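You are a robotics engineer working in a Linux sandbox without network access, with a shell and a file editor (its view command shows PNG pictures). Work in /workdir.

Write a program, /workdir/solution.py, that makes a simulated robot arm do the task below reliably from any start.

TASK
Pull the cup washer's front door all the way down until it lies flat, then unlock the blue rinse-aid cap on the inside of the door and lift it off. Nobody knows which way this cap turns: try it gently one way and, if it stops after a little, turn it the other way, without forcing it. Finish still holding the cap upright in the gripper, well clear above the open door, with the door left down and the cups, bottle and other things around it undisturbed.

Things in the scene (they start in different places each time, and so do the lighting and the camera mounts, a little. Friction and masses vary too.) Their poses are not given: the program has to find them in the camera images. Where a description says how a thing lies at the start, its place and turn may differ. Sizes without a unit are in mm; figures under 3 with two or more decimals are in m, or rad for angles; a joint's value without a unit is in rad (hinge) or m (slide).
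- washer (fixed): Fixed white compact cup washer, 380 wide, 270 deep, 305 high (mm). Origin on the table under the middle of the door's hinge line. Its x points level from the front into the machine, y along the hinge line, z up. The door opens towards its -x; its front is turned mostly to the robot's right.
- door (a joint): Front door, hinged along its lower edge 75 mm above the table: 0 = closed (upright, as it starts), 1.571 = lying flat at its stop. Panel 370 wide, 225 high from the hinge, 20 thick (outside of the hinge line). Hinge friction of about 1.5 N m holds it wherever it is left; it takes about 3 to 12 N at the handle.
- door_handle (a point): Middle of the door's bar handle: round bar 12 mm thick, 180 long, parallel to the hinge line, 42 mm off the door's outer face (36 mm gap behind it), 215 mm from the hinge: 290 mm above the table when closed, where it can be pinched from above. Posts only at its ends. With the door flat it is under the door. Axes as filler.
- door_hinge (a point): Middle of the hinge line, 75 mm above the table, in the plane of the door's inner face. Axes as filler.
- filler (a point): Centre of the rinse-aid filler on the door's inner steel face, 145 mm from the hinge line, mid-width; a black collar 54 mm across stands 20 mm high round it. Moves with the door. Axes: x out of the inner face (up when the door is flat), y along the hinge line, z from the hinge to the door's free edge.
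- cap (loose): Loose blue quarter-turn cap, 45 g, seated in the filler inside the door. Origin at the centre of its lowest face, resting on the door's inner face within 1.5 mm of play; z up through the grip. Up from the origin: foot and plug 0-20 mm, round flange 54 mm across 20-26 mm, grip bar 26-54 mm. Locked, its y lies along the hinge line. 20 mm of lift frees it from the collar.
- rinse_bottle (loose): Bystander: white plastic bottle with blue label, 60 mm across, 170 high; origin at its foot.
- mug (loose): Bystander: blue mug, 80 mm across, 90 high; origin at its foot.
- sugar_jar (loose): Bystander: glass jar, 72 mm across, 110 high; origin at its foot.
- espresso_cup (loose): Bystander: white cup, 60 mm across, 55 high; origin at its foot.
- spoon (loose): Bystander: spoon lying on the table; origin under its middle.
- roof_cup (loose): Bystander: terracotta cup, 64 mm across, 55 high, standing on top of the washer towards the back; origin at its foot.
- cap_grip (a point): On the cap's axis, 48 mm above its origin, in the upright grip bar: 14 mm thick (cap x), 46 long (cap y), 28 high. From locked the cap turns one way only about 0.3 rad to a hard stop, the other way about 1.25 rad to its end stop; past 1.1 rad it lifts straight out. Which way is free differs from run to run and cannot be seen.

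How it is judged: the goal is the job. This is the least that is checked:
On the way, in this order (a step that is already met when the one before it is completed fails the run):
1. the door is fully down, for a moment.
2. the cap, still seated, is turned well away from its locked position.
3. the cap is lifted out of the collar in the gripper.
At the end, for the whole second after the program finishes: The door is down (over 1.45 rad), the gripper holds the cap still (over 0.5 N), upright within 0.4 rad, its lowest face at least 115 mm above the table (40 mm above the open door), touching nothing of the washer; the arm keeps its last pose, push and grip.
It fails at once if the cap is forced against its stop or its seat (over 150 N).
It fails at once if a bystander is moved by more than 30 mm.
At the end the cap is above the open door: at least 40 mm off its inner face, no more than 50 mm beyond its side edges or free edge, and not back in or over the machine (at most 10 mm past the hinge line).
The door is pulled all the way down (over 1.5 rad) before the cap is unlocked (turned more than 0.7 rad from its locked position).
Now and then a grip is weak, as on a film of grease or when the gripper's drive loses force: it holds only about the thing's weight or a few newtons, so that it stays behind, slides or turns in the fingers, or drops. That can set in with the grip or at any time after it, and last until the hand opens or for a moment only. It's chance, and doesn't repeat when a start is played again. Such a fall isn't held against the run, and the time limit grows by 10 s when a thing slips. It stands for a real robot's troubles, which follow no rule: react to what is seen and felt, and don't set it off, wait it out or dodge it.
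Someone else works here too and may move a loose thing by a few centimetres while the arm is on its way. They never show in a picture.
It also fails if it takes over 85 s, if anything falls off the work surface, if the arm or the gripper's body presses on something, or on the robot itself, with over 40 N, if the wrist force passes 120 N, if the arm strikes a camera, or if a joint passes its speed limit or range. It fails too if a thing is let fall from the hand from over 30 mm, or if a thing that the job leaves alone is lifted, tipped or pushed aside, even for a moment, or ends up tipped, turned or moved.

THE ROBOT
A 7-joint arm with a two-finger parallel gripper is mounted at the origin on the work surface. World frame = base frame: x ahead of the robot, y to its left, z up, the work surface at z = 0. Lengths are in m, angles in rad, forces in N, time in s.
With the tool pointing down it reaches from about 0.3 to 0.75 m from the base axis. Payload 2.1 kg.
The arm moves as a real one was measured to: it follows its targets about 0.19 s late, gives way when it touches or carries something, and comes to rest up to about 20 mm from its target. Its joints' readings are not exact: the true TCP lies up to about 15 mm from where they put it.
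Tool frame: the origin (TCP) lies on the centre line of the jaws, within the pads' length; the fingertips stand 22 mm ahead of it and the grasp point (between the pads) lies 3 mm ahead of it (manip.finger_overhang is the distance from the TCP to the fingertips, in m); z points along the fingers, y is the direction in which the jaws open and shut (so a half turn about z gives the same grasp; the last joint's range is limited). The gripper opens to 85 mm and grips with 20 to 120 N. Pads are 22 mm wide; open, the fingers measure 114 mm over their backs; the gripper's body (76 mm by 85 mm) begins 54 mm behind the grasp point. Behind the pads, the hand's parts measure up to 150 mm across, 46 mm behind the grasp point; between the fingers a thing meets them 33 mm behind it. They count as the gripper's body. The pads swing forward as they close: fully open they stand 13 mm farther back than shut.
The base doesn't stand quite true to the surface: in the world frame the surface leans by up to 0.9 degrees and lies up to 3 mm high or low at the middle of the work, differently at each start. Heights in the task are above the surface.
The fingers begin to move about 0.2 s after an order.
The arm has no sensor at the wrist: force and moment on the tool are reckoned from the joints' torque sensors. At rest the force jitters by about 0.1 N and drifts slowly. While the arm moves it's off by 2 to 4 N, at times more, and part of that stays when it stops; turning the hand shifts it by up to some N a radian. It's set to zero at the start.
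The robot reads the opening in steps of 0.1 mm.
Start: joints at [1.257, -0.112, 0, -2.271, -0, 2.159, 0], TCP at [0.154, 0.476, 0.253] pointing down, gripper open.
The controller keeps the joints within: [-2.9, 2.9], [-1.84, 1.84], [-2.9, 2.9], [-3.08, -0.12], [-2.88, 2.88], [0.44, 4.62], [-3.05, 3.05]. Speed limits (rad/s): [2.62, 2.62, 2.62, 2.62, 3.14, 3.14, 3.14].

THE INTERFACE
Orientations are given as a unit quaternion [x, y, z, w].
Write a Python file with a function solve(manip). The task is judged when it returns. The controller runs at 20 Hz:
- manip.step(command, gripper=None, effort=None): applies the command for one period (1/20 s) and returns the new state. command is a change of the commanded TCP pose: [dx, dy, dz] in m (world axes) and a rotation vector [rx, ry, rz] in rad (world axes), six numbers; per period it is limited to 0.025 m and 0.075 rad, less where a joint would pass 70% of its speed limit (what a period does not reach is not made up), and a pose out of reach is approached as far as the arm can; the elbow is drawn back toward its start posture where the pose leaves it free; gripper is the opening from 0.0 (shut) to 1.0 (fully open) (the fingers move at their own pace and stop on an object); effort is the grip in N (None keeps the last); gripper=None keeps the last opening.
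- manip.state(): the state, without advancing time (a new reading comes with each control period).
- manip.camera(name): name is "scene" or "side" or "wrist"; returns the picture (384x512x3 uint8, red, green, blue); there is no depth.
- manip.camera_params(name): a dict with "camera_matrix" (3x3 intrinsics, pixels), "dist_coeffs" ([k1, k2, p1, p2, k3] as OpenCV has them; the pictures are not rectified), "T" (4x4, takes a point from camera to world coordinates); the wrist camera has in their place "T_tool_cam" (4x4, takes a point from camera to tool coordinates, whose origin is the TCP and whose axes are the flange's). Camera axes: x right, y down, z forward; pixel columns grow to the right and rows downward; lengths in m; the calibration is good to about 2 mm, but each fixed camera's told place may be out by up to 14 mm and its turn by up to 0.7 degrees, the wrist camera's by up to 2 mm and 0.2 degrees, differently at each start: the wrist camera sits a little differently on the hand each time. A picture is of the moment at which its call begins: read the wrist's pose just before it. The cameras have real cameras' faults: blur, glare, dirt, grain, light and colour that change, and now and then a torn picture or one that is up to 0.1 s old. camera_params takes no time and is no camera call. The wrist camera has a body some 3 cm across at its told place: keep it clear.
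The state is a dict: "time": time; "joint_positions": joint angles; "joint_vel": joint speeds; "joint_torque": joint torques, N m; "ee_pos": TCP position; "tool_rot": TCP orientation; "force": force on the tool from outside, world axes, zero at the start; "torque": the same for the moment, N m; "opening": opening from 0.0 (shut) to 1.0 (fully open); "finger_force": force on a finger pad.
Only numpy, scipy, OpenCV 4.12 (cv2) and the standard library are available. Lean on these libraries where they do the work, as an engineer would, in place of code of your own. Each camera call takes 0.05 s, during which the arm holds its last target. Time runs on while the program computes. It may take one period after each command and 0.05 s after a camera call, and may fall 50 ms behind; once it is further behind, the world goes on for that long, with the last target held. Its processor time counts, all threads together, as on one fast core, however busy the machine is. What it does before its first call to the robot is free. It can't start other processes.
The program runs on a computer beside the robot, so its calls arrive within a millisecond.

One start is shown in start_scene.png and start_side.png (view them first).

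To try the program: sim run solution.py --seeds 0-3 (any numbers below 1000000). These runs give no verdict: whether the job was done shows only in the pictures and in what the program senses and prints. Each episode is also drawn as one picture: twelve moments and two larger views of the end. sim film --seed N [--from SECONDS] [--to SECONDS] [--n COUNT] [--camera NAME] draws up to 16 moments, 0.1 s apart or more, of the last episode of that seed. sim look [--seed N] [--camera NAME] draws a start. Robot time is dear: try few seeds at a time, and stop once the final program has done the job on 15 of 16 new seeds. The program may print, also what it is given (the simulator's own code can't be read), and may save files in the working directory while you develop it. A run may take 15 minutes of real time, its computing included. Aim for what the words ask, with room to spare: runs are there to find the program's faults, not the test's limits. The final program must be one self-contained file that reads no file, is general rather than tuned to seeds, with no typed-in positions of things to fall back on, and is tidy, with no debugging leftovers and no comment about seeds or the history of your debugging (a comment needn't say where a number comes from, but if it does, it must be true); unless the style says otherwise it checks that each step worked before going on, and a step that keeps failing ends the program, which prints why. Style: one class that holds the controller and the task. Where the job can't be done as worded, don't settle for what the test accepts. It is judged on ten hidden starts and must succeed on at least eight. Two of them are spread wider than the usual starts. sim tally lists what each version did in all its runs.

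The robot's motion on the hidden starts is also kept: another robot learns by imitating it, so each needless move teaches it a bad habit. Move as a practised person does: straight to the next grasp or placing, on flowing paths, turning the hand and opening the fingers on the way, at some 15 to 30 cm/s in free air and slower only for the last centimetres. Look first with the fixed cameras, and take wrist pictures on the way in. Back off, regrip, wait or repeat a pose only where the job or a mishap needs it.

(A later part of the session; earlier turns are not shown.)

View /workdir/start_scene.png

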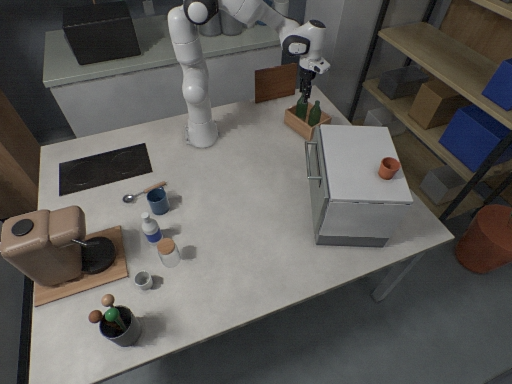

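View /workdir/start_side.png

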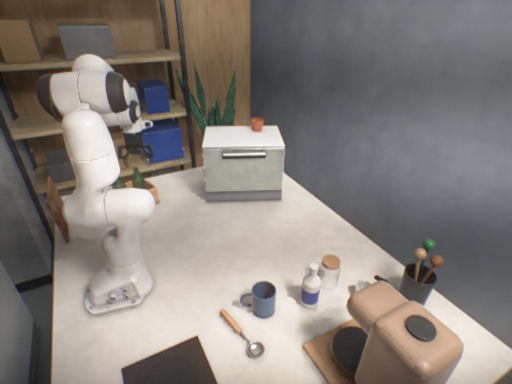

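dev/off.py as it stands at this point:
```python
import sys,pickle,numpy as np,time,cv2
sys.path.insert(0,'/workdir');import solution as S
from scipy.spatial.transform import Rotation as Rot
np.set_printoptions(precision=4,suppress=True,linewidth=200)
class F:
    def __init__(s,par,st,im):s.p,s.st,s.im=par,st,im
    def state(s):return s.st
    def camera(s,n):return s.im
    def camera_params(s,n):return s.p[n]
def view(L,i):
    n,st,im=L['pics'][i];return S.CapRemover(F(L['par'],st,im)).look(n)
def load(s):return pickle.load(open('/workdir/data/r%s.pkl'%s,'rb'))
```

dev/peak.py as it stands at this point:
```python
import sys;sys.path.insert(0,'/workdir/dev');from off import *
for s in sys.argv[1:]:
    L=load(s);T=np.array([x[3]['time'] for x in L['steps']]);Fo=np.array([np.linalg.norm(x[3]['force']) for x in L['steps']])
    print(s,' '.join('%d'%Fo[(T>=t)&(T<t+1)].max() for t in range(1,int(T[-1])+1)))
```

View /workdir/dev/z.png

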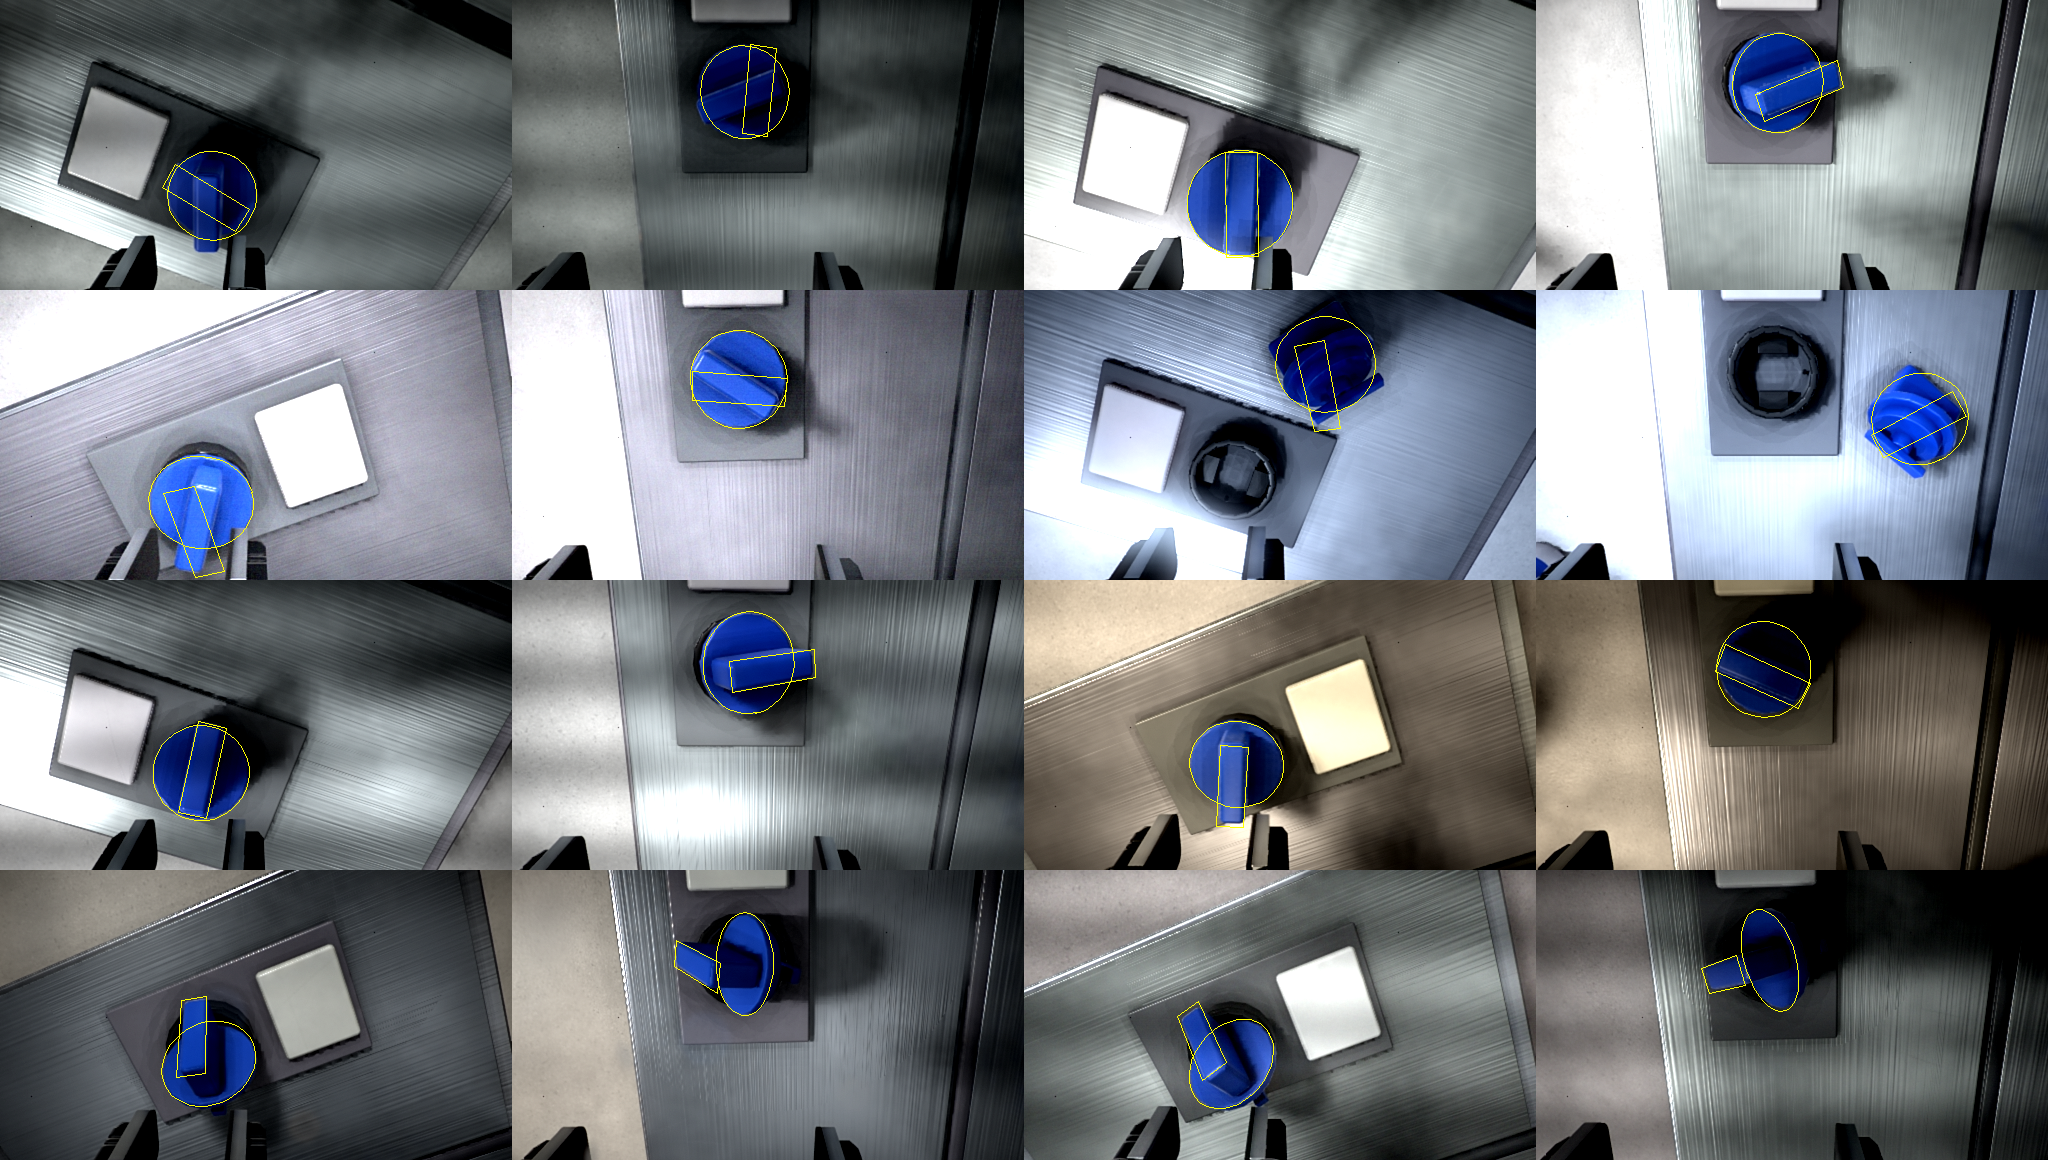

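```bash
cd /workdir; cat > dev/t2.py <<'E'
import sys;sys.path.insert(0,'/workdir/dev');from off import *
import inspect
src=inspect.getsource(S.blue_mask).split('    mask =')[0]+'    return blueness\n';exec(src.replace('blue_mask','bl'))
ims=[]
for s,k in ((7,0),(7,1),(15,0),(15,2),(14,0),(6,0),(6,1),(5,5)):
    L=load(s);ii=[i for i,p in enumerate(L['pics']) if p[0]=='wrist' and p[1]['time']>6];v=view(L,ii[k])
    o=v.rgb.copy();cv2.drawContours(o,cv2.findContours(S.blue_mask(v),cv2.RETR_LIST,cv2.CHAIN_APPROX_NONE)[0],-1,(255,0,0),1)
    ims+=[o[...,::-1],cv2.applyColorMap(np.clip(bl(v)*255,0,255).astype('u1'),cv2.COLORMAP_TURBO)]
cv2.imwrite('dev/z.png',np.vstack([np.hstack(ims[i:i+4]) for i in range(0,len(ims),4)]))
E
python3 dev/t2.py
```

View /workdir/dev/z.png

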